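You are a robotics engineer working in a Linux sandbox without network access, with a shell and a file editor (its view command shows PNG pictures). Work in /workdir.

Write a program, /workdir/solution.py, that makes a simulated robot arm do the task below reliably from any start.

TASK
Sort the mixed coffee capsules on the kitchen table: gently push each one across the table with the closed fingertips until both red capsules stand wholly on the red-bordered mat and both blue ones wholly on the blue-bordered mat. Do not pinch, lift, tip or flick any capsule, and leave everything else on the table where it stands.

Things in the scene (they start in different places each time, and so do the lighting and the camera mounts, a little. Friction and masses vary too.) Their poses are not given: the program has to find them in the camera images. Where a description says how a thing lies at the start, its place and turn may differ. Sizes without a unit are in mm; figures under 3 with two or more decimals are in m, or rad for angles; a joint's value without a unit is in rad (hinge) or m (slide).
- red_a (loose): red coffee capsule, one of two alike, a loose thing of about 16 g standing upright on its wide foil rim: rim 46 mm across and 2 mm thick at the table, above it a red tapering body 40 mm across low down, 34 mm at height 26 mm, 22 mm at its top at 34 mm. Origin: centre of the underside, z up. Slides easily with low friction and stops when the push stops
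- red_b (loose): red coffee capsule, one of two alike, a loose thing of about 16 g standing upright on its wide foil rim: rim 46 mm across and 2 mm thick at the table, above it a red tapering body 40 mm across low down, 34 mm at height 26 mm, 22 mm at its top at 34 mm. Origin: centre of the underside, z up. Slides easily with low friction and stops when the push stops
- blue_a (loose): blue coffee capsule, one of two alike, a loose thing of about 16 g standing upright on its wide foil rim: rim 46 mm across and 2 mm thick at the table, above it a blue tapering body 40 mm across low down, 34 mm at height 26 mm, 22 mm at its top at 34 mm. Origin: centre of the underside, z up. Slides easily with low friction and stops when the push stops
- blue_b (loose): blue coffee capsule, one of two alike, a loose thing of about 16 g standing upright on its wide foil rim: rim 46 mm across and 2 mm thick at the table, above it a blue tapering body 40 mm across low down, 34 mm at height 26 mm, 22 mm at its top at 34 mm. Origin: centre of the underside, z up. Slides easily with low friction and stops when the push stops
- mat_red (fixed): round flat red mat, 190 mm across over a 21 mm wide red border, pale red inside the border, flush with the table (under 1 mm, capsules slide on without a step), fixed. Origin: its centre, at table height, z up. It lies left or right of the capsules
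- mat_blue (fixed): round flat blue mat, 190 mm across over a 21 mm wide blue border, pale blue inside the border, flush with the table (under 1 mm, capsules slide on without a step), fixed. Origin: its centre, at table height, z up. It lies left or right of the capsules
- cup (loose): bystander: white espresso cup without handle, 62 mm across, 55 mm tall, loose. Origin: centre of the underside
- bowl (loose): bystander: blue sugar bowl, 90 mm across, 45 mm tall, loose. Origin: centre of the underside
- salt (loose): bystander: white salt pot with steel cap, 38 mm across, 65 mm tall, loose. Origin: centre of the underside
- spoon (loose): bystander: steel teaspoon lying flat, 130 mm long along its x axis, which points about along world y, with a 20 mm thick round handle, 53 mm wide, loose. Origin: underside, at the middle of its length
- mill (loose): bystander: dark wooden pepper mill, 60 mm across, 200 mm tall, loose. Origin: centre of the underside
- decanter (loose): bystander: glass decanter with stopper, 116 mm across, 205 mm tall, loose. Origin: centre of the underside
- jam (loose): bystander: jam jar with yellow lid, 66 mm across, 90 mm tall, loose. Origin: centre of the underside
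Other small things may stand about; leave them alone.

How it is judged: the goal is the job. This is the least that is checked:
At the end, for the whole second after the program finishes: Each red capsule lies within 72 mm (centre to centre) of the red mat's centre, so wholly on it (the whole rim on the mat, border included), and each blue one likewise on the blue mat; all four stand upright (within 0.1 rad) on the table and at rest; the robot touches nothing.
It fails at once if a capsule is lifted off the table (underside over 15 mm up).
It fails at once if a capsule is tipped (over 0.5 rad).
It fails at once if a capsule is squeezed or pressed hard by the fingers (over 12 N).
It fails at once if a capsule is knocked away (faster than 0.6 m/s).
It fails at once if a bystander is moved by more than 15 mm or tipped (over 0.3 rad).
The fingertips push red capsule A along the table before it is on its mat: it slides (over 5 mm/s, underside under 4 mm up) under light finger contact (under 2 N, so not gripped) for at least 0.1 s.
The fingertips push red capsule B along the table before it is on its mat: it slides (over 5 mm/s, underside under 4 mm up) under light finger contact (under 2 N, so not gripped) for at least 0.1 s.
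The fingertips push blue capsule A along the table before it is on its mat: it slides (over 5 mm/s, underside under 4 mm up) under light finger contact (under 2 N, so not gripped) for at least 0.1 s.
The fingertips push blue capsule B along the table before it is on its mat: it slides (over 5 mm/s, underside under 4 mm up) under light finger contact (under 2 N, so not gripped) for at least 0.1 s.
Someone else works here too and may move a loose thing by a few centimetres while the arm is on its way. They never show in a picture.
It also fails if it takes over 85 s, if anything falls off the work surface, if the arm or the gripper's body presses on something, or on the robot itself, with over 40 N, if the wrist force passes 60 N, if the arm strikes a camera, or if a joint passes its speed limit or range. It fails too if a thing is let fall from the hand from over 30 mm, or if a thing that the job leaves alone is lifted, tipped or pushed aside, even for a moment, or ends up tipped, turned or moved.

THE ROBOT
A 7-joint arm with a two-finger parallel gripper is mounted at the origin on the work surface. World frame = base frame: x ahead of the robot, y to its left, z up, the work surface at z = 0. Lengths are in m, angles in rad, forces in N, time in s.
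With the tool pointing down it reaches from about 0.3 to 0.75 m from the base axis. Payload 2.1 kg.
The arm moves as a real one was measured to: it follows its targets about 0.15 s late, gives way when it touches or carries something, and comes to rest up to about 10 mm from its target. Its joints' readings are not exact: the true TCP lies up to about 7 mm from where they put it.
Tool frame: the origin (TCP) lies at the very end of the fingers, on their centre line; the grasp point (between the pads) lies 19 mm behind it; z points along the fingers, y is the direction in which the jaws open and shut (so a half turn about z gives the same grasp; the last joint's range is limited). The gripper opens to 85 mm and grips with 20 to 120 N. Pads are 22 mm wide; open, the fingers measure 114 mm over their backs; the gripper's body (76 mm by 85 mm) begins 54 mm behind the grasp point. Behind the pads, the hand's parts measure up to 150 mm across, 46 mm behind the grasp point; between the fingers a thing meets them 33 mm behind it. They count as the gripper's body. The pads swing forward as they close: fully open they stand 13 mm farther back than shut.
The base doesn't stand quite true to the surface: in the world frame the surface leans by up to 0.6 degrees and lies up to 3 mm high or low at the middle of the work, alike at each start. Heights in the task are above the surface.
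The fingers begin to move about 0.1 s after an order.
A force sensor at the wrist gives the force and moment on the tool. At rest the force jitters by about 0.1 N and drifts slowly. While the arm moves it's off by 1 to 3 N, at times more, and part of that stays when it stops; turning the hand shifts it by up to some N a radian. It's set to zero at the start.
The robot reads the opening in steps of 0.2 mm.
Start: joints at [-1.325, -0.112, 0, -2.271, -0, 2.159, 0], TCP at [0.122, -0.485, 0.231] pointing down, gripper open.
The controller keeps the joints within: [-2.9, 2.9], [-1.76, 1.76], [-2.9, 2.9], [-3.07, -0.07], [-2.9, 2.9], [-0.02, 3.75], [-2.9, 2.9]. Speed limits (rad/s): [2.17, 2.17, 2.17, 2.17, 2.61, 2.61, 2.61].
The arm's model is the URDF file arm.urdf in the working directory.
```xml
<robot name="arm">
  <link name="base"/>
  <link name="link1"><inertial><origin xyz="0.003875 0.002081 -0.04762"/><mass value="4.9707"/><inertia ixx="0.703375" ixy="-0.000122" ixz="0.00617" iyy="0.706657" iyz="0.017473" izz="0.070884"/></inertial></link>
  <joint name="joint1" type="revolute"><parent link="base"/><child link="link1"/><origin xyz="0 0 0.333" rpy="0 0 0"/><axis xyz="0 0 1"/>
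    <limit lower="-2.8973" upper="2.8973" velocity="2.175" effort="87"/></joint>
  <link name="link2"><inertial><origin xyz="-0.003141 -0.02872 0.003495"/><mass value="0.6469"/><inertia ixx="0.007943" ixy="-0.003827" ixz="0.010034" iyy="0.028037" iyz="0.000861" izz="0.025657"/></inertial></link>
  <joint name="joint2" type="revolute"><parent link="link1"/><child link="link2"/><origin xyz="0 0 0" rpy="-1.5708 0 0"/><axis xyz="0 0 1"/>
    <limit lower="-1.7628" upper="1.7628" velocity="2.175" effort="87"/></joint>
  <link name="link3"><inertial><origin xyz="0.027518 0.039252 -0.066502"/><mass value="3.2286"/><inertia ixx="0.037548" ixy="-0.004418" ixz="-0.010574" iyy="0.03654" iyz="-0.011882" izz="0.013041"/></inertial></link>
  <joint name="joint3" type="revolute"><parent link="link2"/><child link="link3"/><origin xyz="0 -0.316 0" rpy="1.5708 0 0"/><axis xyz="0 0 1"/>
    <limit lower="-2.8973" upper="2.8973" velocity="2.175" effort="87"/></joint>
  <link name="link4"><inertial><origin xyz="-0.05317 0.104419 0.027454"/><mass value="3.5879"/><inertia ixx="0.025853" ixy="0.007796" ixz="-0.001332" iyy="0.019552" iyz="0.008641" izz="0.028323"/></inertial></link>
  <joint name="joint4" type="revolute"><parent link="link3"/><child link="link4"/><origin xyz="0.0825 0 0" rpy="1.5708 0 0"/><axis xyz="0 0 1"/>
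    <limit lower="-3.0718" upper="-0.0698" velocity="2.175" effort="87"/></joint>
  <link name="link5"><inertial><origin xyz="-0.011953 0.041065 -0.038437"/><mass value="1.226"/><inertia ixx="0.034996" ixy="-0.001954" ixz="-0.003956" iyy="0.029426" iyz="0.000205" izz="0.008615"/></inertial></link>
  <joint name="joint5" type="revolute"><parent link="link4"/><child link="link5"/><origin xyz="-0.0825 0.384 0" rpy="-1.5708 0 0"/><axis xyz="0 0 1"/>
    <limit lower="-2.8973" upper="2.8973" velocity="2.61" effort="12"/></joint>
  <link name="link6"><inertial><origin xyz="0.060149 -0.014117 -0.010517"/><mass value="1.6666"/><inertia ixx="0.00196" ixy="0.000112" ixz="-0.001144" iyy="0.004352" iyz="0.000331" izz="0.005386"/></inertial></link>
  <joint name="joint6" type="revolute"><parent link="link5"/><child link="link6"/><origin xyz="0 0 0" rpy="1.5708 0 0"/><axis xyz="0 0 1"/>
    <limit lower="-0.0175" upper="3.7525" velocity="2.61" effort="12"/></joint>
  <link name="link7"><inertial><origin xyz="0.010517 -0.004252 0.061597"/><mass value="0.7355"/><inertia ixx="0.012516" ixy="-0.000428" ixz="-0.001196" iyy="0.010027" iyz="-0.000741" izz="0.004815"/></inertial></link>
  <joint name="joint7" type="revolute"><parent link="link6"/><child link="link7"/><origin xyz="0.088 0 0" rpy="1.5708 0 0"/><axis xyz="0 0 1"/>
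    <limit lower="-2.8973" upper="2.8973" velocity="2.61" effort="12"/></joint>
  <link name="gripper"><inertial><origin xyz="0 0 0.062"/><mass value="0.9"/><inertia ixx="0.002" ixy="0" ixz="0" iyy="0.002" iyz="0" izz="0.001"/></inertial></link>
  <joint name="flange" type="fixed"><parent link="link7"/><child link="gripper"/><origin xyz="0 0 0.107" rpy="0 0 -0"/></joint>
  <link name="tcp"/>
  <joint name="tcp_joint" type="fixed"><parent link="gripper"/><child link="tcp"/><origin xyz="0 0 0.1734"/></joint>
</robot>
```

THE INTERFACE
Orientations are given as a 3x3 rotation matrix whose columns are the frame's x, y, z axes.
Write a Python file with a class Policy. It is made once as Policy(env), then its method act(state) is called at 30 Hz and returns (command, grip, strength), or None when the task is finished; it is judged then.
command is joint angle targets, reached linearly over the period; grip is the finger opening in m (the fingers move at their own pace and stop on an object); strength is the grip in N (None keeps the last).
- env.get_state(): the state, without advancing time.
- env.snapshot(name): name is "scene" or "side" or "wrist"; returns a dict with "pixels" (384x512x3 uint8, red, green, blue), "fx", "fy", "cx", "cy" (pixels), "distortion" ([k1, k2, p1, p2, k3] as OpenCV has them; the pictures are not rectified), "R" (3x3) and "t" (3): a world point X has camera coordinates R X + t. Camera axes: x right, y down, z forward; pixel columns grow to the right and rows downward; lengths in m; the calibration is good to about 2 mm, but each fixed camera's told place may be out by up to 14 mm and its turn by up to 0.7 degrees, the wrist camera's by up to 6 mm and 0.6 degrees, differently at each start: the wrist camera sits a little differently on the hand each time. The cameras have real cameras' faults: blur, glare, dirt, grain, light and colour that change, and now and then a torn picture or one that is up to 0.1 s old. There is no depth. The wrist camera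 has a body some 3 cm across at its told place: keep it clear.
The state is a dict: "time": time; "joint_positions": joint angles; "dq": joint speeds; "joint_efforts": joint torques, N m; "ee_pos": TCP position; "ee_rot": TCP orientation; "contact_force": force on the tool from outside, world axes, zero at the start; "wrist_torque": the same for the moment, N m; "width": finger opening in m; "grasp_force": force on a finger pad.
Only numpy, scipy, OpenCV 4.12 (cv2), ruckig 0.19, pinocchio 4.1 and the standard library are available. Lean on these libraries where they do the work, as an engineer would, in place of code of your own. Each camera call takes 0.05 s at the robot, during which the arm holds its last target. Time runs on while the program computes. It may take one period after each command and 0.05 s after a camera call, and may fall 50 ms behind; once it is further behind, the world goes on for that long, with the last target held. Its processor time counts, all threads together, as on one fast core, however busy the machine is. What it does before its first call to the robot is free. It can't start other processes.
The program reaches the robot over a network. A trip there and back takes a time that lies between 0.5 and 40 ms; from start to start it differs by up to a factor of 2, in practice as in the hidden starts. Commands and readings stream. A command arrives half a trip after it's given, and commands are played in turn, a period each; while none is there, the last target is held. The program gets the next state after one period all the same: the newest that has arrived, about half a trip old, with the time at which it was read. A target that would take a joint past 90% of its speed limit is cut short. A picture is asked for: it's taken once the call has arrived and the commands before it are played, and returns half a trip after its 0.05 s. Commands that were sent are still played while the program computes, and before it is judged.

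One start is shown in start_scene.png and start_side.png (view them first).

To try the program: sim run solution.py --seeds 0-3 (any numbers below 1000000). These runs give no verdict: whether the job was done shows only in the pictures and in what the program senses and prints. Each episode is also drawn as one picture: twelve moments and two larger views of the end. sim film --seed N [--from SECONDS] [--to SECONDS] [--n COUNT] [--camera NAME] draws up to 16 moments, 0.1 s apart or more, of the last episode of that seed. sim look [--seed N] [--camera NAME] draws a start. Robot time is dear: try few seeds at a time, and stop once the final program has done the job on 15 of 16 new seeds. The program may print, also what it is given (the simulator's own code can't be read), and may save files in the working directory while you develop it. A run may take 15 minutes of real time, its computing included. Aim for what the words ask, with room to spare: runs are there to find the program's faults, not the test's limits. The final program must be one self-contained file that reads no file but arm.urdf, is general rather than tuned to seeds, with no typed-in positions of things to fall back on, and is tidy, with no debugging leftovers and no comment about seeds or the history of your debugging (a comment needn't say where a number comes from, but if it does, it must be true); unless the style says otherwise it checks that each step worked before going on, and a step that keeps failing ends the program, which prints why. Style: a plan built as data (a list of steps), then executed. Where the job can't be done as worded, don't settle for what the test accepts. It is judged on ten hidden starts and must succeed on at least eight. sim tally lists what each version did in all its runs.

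View /workdir/start_scene.png

View /workdir/start_side.png

```bash
cd /workdir; ls -la; sim --help; nproc; python -V; cat arm.urdf | head -5
```

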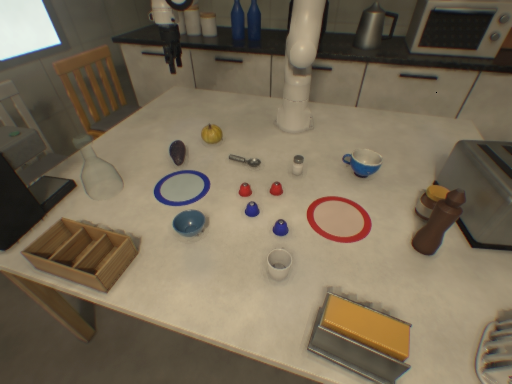

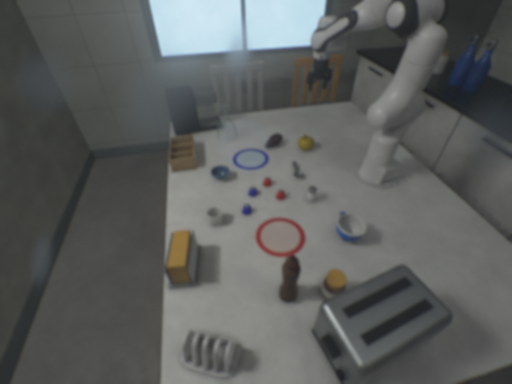

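```text
total 428
drwxr-xr-x  3 agent agent   4096 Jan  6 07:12 .
drwxr-xr-x 23 root  root    4096 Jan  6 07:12 ..
-rw-r--r--  1 agent agent   3563 Jan  1  1970 arm.urdf
drwxr-xr-x  2 agent agent   4096 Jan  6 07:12 pics
-rw-r--r--  1 agent agent 227054 Jan  1  1970 start_scene.png
-rw-r--r--  1 agent agent 191781 Jan  1  1970 start_side.png
usage: sim [-h] {run,look,film,tally} ...

positional arguments:
  {run,look,film,tally}

options:
  -h, --help            show this help message and exit
4
Python 3.13.15
<robot name="arm">
  <link name="base"/>
  <link name="link1"><inertial><origin xyz="0.003875 0.002081 -0.04762"/><mass value="4.9707"/><inertia ixx="0.703375" ixy="-0.000122" ixz="0.00617" iyy="0.706657" iyz="0.017473" izz="0.070884"/></inertial></link>
  <joint name="joint1" type="revolute"><parent link="base"/><child link="link1"/><origin xyz="0 0 0.333" rpy="0 0 0"/><axis xyz="0 0 1"/>
    <limit lower="-2.8973" upper="2.8973" velocity="2.175" effort="87"/></joint>
```

```bash
cd /workdir; ls pics; for c in run look film tally; do sim $c --help; done; for s in 1 2 3 4 5 6; do sim look --seed $s --camera scene; done; sim look --seed 1 --camera wrist; ls pics
```

```text
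usage: sim run [-h] [--seeds SEEDS] [--film] program

positional arguments:
  program

options:
  -h, --help     show this help message and exit
  --seeds SEEDS
  --film
usage: sim look [-h] [--seed SEED] [--camera CAMERA]

options:
  -h, --help       show this help message and exit
  --seed SEED
  --camera CAMERA
usage: sim film [-h] [--seed SEED] [--from START] [--to STOP] [--n N]
                [--camera CAMERA]

options:
  -h, --help       show this help message and exit
  --seed SEED
  --from START
  --to STOP
  --n N
  --camera CAMERA
usage: sim tally [-h] [program]

positional arguments:
  program

options:
  -h, --help  show this help message and exit
picture: /workdir/pics/look_1.png
picture: /workdir/pics/look_2.png
picture: /workdir/pics/look_3.png
picture: /workdir/pics/look_4.png
picture: /workdir/pics/look_5.png
picture: /workdir/pics/look_6.png
picture: /workdir/pics/look_7.png
look_1.png
look_2.png
look_3.png
look_4.png
look_5.png
look_6.png
look_7.png
```

```bash
cd /workdir; python -c "
import cv2,numpy as np
im=[cv2.imread(f'pics/look_{i}.png') for i in range(1,8)]
print([i.shape for i in im])
cv2.imwrite('m.png',np.vstack([np.hstack(im[:3]),np.hstack(im[3:6])]))"
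```

View /workdir/m.png

View /workdir/pics/look_7.png

```text
[(384, 512, 3), (384, 512, 3), (384, 512, 3), (384, 512, 3), (384, 512, 3), (384, 512, 3), (384, 512, 3)]
```

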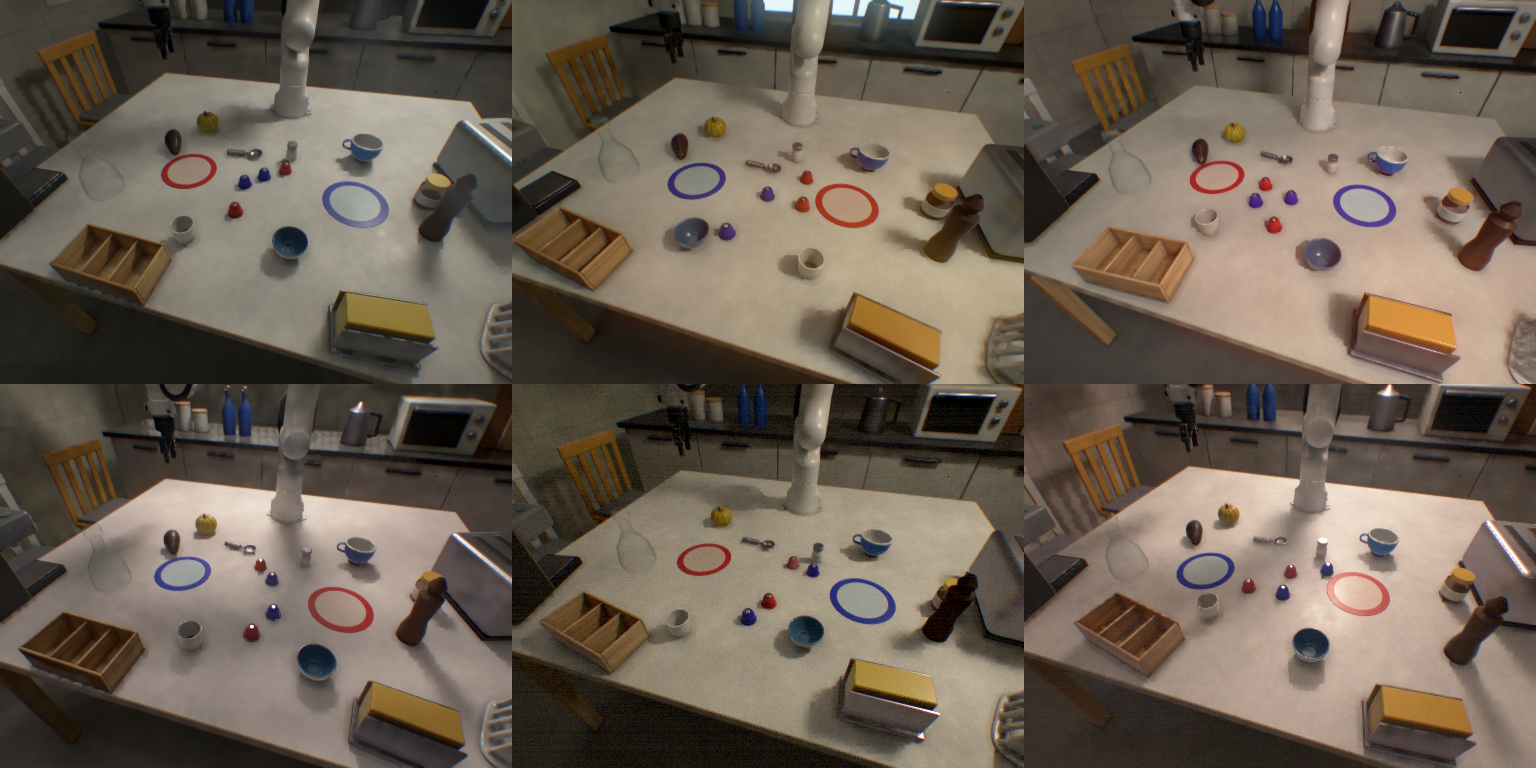

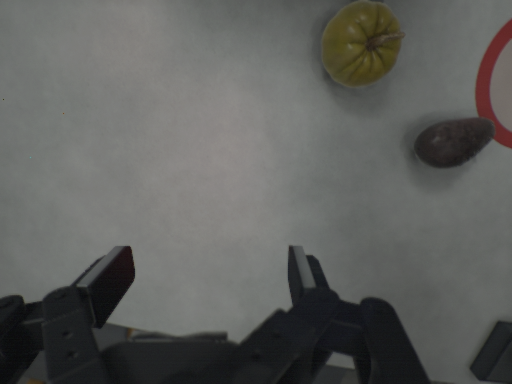

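```bash
mkdir -p /workdir/data; cd /workdir; cat > probe.py <<'E'
import numpy as np, pinocchio as pin, pickle, os, time
class Policy:
    def __init__(s, env):
        s.env=env; s.m=pin.buildModelFromUrdf('arm.urdf'); s.d=s.m.createData(); s.f=s.m.getFrameId('tcp')
        s.g=s.run(); s.log=[]; s.shots=[]
    def ik(s,p,yaw,q):
        c,n=np.cos(yaw),np.sin(yaw); R=np.array([[c,n,0],[n,-c,0],[0,0,-1.]]); q=q.copy()
        for i in range(100):
            J=pin.computeFrameJacobian(s.m,s.d,q,s.f,pin.LOCAL_WORLD_ALIGNED); pin.framesForwardKinematics(s.m,s.d,q); M=s.d.oMf[s.f]
            e=np.r_[p-M.translation,pin.log3(R@M.rotation.T)]
            idx=[0,1,3,4,5,6]
            q[idx]+=np.clip(np.linalg.solve(J[:,idx],e),-.2,.2)
        return q
    def go(s,p,yaw,T):
        q1=s.ik(np.array(p),yaw,s.q); n=int(T*30); q0=s.q
        for i in range(1,n+1):
            u=i/n; s.q=q0+(q1-q0)*(10*u**3-15*u**4+6*u**5); yield
        for i in range(15): yield
        print(p,np.round(s.st['ee_pos']-p,4),np.round(s.q,2))
    def snap(s,*names):
        for n in names: s.shots.append((n,s.env.snapshot(n),s.env.get_state()))
    def run(s):
        s.q=np.array(s.st['joint_positions']); print(s.st)
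        s.snap('scene','side','wrist')
        for p,T in (((.45,-.2,.3),1.8),((.45,0,.3),1),((.45,.2,.3),1),((.58,.12,.28),1),((.58,-.12,.28),1.2),((.5,0,.14),1.2)):
            yield from s.go(p,0,T); s.snap('wrist')
        s.snap('scene','side')
        pickle.dump((s.shots,s.log),open(f'data/p_{time.time_ns()}.pkl','wb'))
    def act(s,st):
        s.st=st
        try: next(s.g)
        except StopIteration: return None
        s.log.append((st,s.q)); return s.q,0.,20
E
sim run probe.py --seeds 1-2; ls data pics
```

```text
seed 1: ran (12.19 s)
  peaks (forces smoothed over 0.04 s; joint_speed as a share of its limit): {'wrist_N': 2.23, 'joint_speed': 0.43}
  printed:
    {'time': 0.0, 'joint_positions': array([-1.32499753e+00, -1.11984423e-01,  2.76787667e-06, -2.27170311e+00,
            4.05915631e-06,  2.15907902e+00, -6.15781080e-06]), 'dq': array([-1.60924682e-03,  7.71759308e-05,  2.23049419e-03,  1.28192796e-03,
            1.01013880e-03,  1.22253729e-03,  1.09869961e-03]), 'joint_efforts': array([ 5.19767248e-02, -2.61634117e+01, -1.85873099e-02,  2.26198225e+01,
            5.95693132e-01,  2.52214543e+00,  4.30507320e-02]), 'ee_pos': array([ 0.12157707, -0.48461016,  0.23108723]), 'ee_rot': array([[ 2.43337598e-01, -9.69941643e-01, -1.52677979e-04],
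           [-9.69941444e-01, -2.43337646e-01,  6.21189154e-04],
           [-6.39669528e-04, -3.06997716e-06, -9.99999795e-01]]), 'contact_force': array([0., 0., 0.]), 'wrist_torque': array([ 0.002668  , -0.00610427,  0.00180601]), 'grasp_force': 0.0, 'width': 0.08544600000000001}
    (0.45, -0.2, 0.3) [ 0.0046 -0.002  -0.0049] [-0.42 -0.2   0.   -2.18 -0.    1.98 -0.42]
    (0.45, 0, 0.3) [ 0.0041 -0.0016 -0.0024] [-0.   -0.33  0.   -2.31 -0.    1.98 -0.  ]
    (0.45, 0.2, 0.3) [-0.0023 -0.003  -0.0017] [ 0.42 -0.2   0.   -2.18 -0.    1.98  0.42]
    (0.58, 0.12, 0.28) [-0.0001 -0.     -0.0024] [ 0.2   0.12  0.   -1.86 -0.    1.98  0.2 ]
    (0.58, -0.12, 0.28) [ 0.0002  0.0011 -0.0024] [-0.2   0.12  0.   -1.86 -0.    1.98 -0.2 ]
    (0.5, 0, 0.14) [-0.0003  0.0001 -0.0034] [-0.    0.03  0.   -2.37 -0.    2.4   0.  ]
seed 2: ran (12.18 s)
  peaks (forces smoothed over 0.04 s; joint_speed as a share of its limit): {'wrist_N': 2.23, 'joint_speed': 0.43}; upsets: ['red_a was moved 19 mm at 10.1 s']
  printed:
    {'time': 0.0, 'joint_positions': array([-1.32497773e+00, -1.11983919e-01,  1.22281921e-05, -2.27168984e+00,
           -1.19440212e-05,  2.15909082e+00,  3.64494226e-06]), 'dq': array([ 0.00130098,  0.00086325,  0.001284  , -0.00185879,  0.00076693,
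            0.00021726,  0.00048969]), 'joint_efforts': array([ 4.88455086e-02, -2.61822667e+01, -4.92885761e-02,  2.25951457e+01,
            5.83022435e-01,  2.51565010e+00,  2.11532127e-02]), 'ee_pos': array([ 0.12159042, -0.48461598,  0.23109402]), 'ee_rot': array([[ 2.43365029e-01, -9.69934759e-01, -1.60655509e-04],
           [-9.69934577e-01, -2.43365081e-01,  5.93859268e-04],
           [-6.15102687e-04,  1.13007557e-05, -9.99999811e-01]]), 'contact_force': array([0., 0., 0.]), 'wrist_torque': array([ 0.00067193,  0.00350549, -0.00190922]), 'grasp_force': 0.0, 'width': 0.08544600000000001}
    (0.45, -0.2, 0.3) [ 0.0047 -0.002  -0.0048] [-0.42 -0.2   0.   -2.18 -0.    1.98 -0.42]
    (0.45, 0, 0.3) [ 0.0041 -0.0017 -0.0024] [-0.   -0.33  0.   -2.31 -0.    1.98 -0.  ]
    (0.45, 0.2, 0.3) [-0.0023 -0.003  -0.0018] [ 0.42 -0.2   0.   -2.18 -0.    1.98  0.42]
    (0.58, 0.12, 0.28) [-0.0001 -0.     -0.0024] [ 0.2   0.12  0.   -1.86 -0.    1.98  0.2 ]
    (0.58, -0.12, 0.28) [ 0.0002  0.0011 -0.0024] [-0.2   0.12  0.   -1.86 -0.    1.98 -0.2 ]
    (0.5, 0, 0.14) [-0.0003  0.0001 -0.0034] [-0.    0.03  0.   -2.37 -0.    2.4   0.  ]
seed 1 drawn, picture: /workdir/pics/film_2_1.png
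seed 2 drawn, picture: /workdir/pics/film_2_2.png
2 run
data:
p_1799219628535698452.pkl
p_1799219629337478467.pkl

pics:
film_2_1.png
film_2_2.png
look_1.png
look_2.png
look_3.png
look_4.png
look_5.png
look_6.png
look_7.png
```

```bash
cd /workdir; cat > v.py <<'E'
import pickle,glob,cv2,numpy as np
np.set_printoptions(precision=4,suppress=True)
for k,f in enumerate(sorted(glob.glob('data/p_*'))):
    sh,log=pickle.load(open(f,'rb'))
    for n,s,st in sh:
        C=-s['R'].T@s['t']
        print(n,round(st['time'],3),s['fx'],s['fy'],s['cx'],s['cy'],s['distortion'],C, st['width'])
        if n=='wrist': print('   ',st['ee_rot'].T@(C-st['ee_pos']),(st['ee_rot'].T@s['R'].T).ravel())
    im=[s['pixels'][...,::-1] for n,s,st in sh if n=='wrist'][1:]
    cv2.imwrite(f'm{k}.png',np.vstack([np.hstack(im[:3]),np.hstack(im[3:6])]))
E
python v.py
```

View /workdir/m0.png

View /workdir/m1.png

View /workdir/pics/film_2_2.png

```text
scene 0.058 265.70666666666665 265.70666666666665 255.5 191.5 [0.0016 0.     0.     0.     0.    ] [1.1254 0.1549 0.5742] 0.08544600000000001
side 0.117 267.2 267.2 259.84285714285716 192.64285714285714 [-0.0207  0.      0.      0.      0.    ] [0.7412 0.8487 0.7915] 0.08544600000000001
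wrist 0.175 266.9866666666667 270.7733333333333 255.5 191.5 [-0.0428 -0.001   0.      0.      0.    ] [ 0.1246 -0.4056  0.3729] 0.08544600000000001
    [-0.0759 -0.0222 -0.1417] [ 0.0006  0.9537  0.3006 -1.      0.0003  0.0012  0.001  -0.3006  0.9537]
wrist 2.542 266.9866666666667 270.7733333333333 255.5 191.5 [-0.0428 -0.001   0.      0.      0.    ] [ 0.3779 -0.1776  0.4361] 0.0
    [-0.076  -0.0221 -0.1417] [ 0.0007  0.9538  0.3006 -1.      0.0004  0.0012  0.0011 -0.3006  0.9537]
wrist 4.108 266.9866666666667 270.7733333333333 255.5 191.5 [-0.0428 -0.001   0.      0.      0.    ] [0.3786 0.0203 0.4396] 0.0
    [-0.0759 -0.0221 -0.1417] [ 0.0007  0.9538  0.3006 -1.      0.0004  0.0012  0.001  -0.3006  0.9538]
wrist 5.675 266.9866666666667 270.7733333333333 255.5 191.5 [-0.0428 -0.001   0.      0.      0.    ] [0.3719 0.219  0.44  ] 0.0
    [-0.0759 -0.0222 -0.1417] [ 0.0007  0.9537  0.3006 -1.      0.0003  0.0012  0.001  -0.3006  0.9537]
wrist 7.242 266.9866666666667 270.7733333333333 255.5 191.5 [-0.0428 -0.001   0.      0.      0.    ] [0.5035 0.1433 0.4189] 0.0
    [-0.0759 -0.0222 -0.1417] [ 0.0006  0.9538  0.3006 -1.      0.0003  0.0012  0.001  -0.3006  0.9538]
wrist 9.008 266.9866666666667 270.7733333333333 255.5 191.5 [-0.0428 -0.001   0.      0.      0.    ] [ 0.5038 -0.0953  0.4189] 0.0
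    [-0.0759 -0.0222 -0.1417] [ 0.0006  0.9538  0.3006 -1.      0.0002  0.0012  0.001  -0.3006  0.9538]
wrist 10.775 266.9866666666667 270.7733333333333 255.5 191.5 [-0.0428 -0.001   0.      0.      0.    ] [0.4274 0.0212 0.2804] 0.0
    [-0.0759 -0.0222 -0.1418] [ 0.0006  0.9538  0.3005 -1.      0.0003  0.0012  0.001  -0.3005  0.9538]
scene 10.833 265.70666666666665 265.70666666666665 255.5 191.5 [0.0016 0.     0.     0.     0.    ] [1.1254 0.1549 0.5742] 0.0
side 10.892 267.2 267.2 259.84285714285716 192.64285714285714 [-0.0207  0.      0.      0.      0.    ] [0.7412 0.8487 0.7915] 0.0
scene 0.058 265.70666666666665 265.70666666666665 255.5 191.5 [0.0016 0.     0.     0.     0.    ] [1.1077 0.1645 0.5681] 0.08544600000000001
side 0.117 267.2 267.2 259.84285714285716 192.64285714285714 [-0.0207  0.      0.      0.      0.    ] [0.7284 0.8645 0.8011] 0.08544600000000001
wrist 0.175 266.9866666666667 270.7733333333333 255.5 191.5 [-0.0428 -0.001   0.      0.      0.    ] [ 0.1246 -0.4056  0.3728] 0.08544600000000001
    [-0.076  -0.0222 -0.1417] [ 0.0006  0.9538  0.3005 -1.      0.0003  0.0012  0.001  -0.3005  0.9538]
wrist 2.542 266.9866666666667 270.7733333333333 255.5 191.5 [-0.0428 -0.001   0.      0.      0.    ] [ 0.3779 -0.1777  0.4361] 0.0
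    [-0.076  -0.0221 -0.1417] [ 0.0008  0.9538  0.3006 -1.      0.0005  0.0012  0.001  -0.3006  0.9538]
wrist 4.108 266.9866666666667 270.7733333333333 255.5 191.5 [-0.0428 -0.001   0.      0.      0.    ] [0.3786 0.0203 0.4396] 0.0
    [-0.0759 -0.0221 -0.1417] [ 0.0007  0.9538  0.3006 -1.      0.0004  0.0012  0.001  -0.3006  0.9537]
wrist 5.675 266.9866666666667 270.7733333333333 255.5 191.5 [-0.0428 -0.001   0.      0.      0.    ] [0.3719 0.219  0.44  ] 0.0
    [-0.0759 -0.0221 -0.1417] [ 0.0007  0.9538  0.3006 -1.      0.0003  0.0012  0.0011 -0.3006  0.9538]
wrist 7.242 266.9866666666667 270.7733333333333 255.5 191.5 [-0.0428 -0.001   0.      0.      0.    ] [0.5035 0.1433 0.4189] 0.0
    [-0.0759 -0.0222 -0.1417] [ 0.0006  0.9538  0.3006 -1.      0.0003  0.0012  0.001  -0.3006  0.9538]
wrist 9.008 266.9866666666667 270.7733333333333 255.5 191.5 [-0.0428 -0.001   0.      0.      0.    ] [ 0.5038 -0.0953  0.4189] 0.0
    [-0.0759 -0.0222 -0.1417] [ 0.0006  0.9538  0.3006 -1.      0.0003  0.0012  0.001  -0.3006  0.9538]
wrist 10.767 266.9866666666667 270.7733333333333 255.5 191.5 [-0.0428 -0.001   0.      0.      0.    ] [0.4273 0.0212 0.2803] 0.0
    [-0.0759 -0.0222 -0.1417] [ 0.0006  0.9538  0.3005 -1.      0.0003  0.0012  0.001  -0.3005  0.9538]
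scene 10.825 265.70666666666665 265.70666666666665 255.5 191.5 [0.0016 0.     0.     0.     0.    ] [1.1077 0.1645 0.5681] 0.0
side 10.883 267.2 267.2 259.84285714285716 192.64285714285714 [-0.0207  0.      0.      0.      0.    ] [0.7284 0.8645 0.8011] 0.0
```

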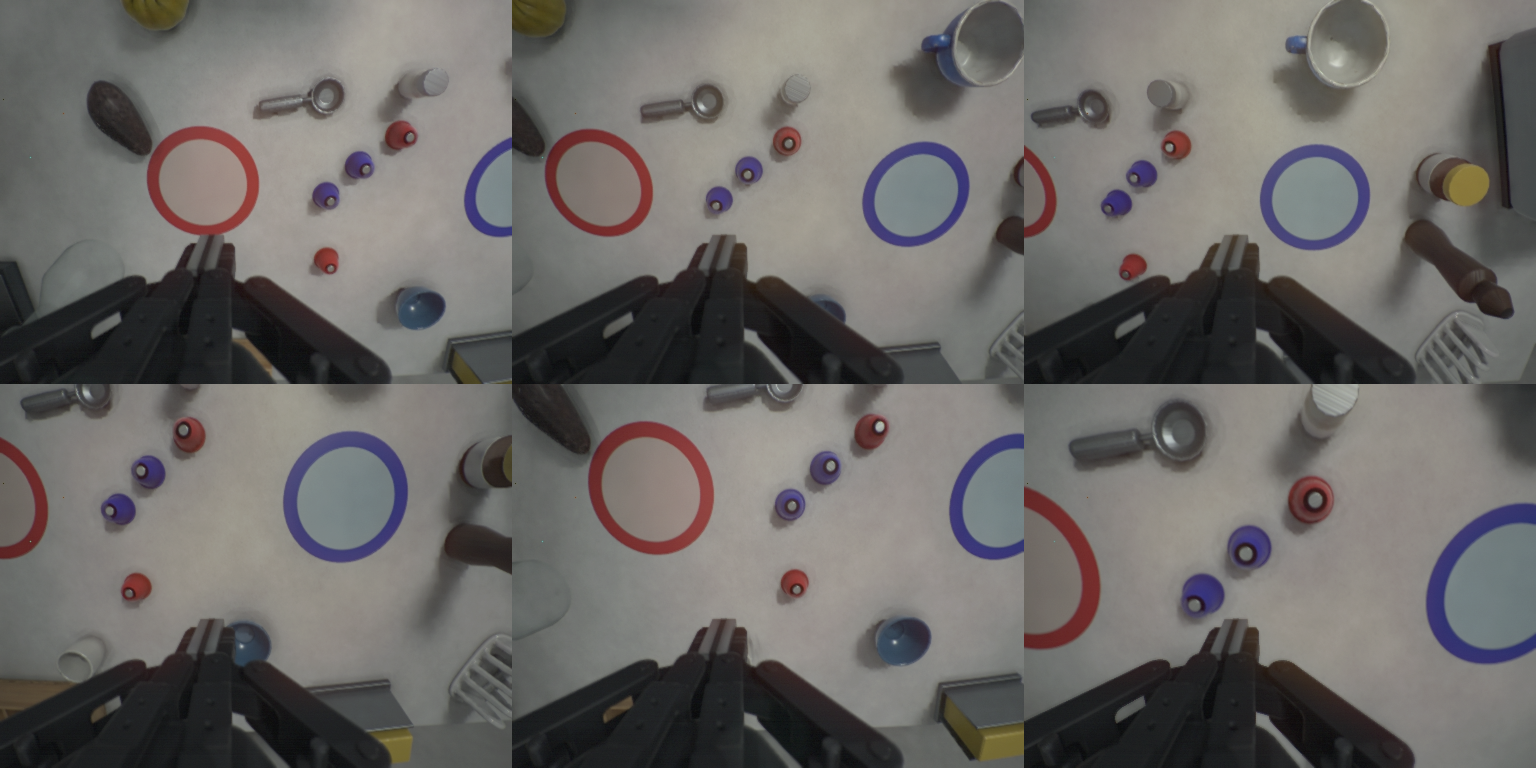

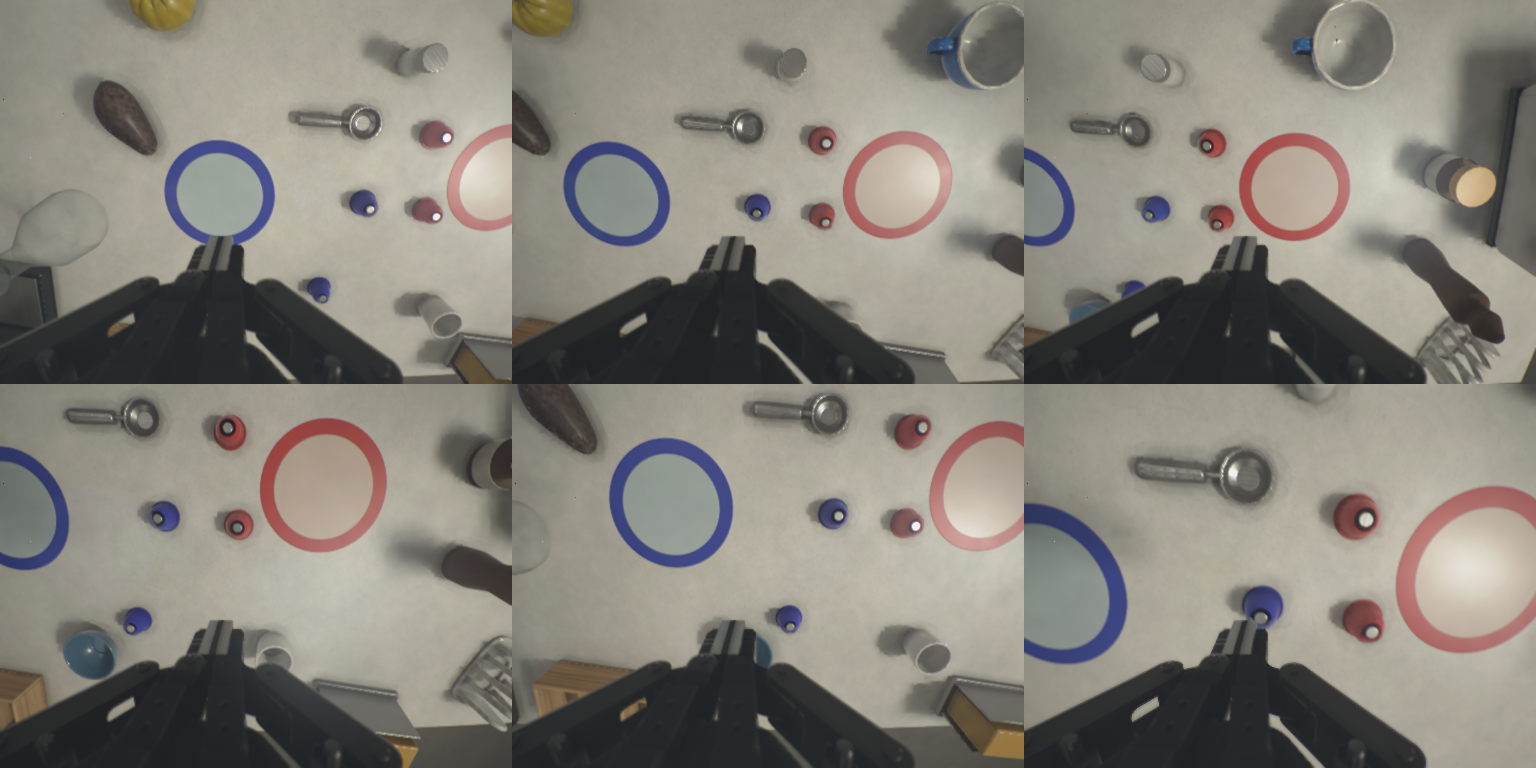

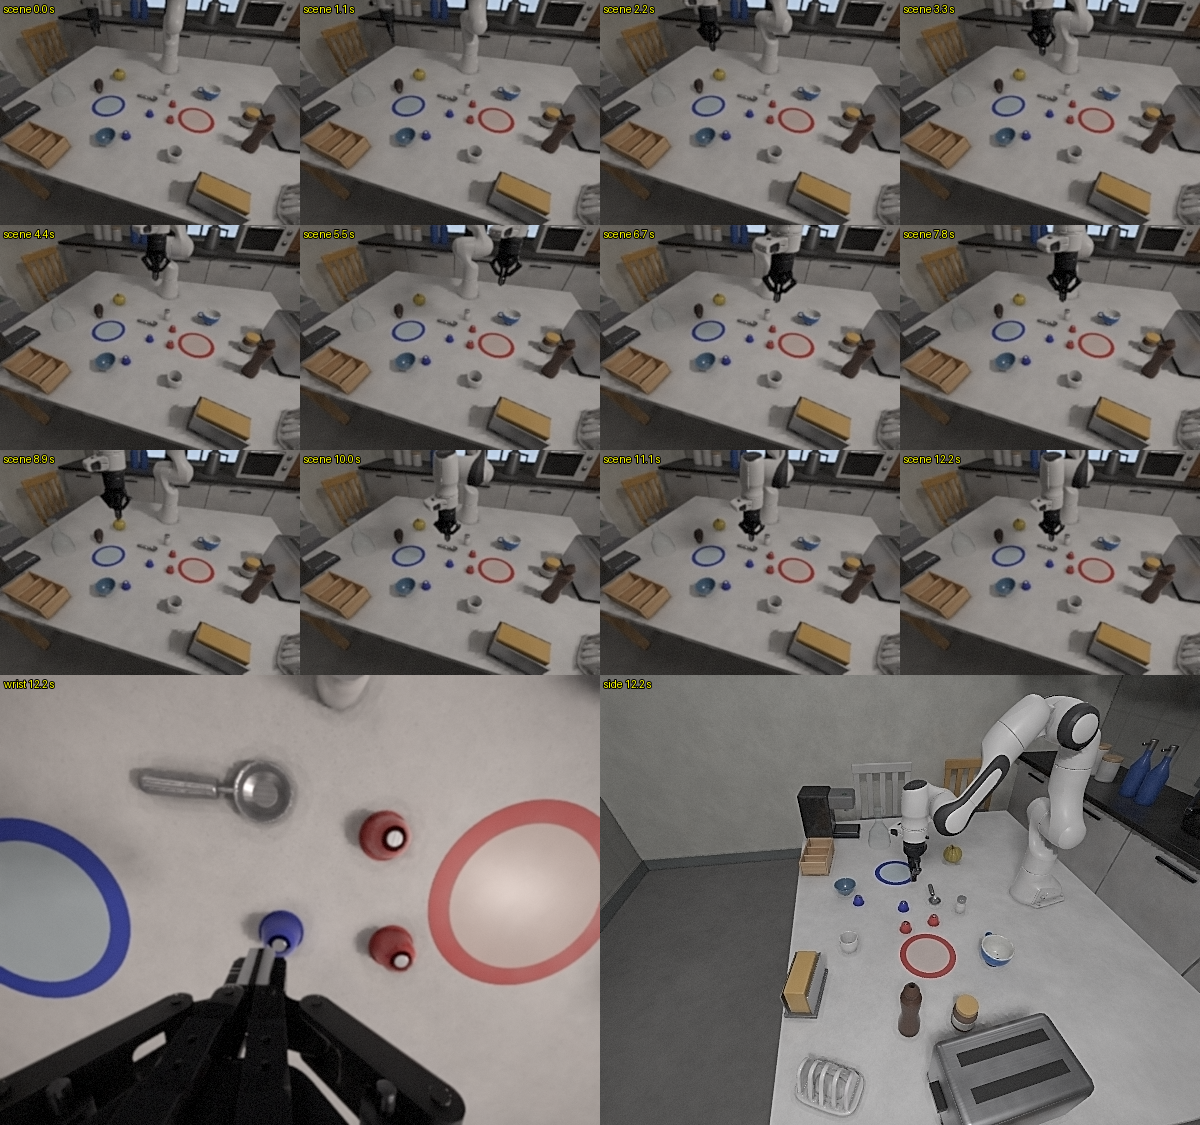

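```bash
cd /workdir; for s in $(seq 7 30); do sim look --seed $s --camera scene >/dev/null; done; ls pics | wc -l; python -c "
import cv2,numpy as np
im=[cv2.resize(cv2.imread(f'pics/look_{i}.png')[110:300,110:430],None,fx=1.25,fy=1.25) for i in range(8,32)]
cv2.imwrite('m.png',np.vstack([np.hstack(im[i:i+4]) for i in range(0,24,4)]))
import pickle,glob
out=[]
for f in sorted(glob.glob('data/p_*')):
    sh,log=pickle.load(open(f,'rb'))
    r=[]
    for k in (4,6,7):
        L=np.log(cv2.GaussianBlur(sh[k][1]['pixels'].astype(np.float32),(0,0),.9)+10)
        g=np.hypot(cv2.Sobel(L,-1,1,0),cv2.Sobel(L,-1,0,1)).max(2)/8
        r.append(np.clip(g*255/.08,0,255).astype(np.uint8))
    out.append(np.hstack(r))
cv2.imwrite('m0.png',np.vstack(out))
s=sh[8][1]['pixels'][...,::-1]
cv2.imwrite('m1.png',cv2.resize(s[170:300,150:400],None,fx=5,fy=5,interpolation=cv2.INTER_CUBIC))
"
```

View /workdir/m.png

View /workdir/m0.png

View /workdir/m1.png

```text
33
```

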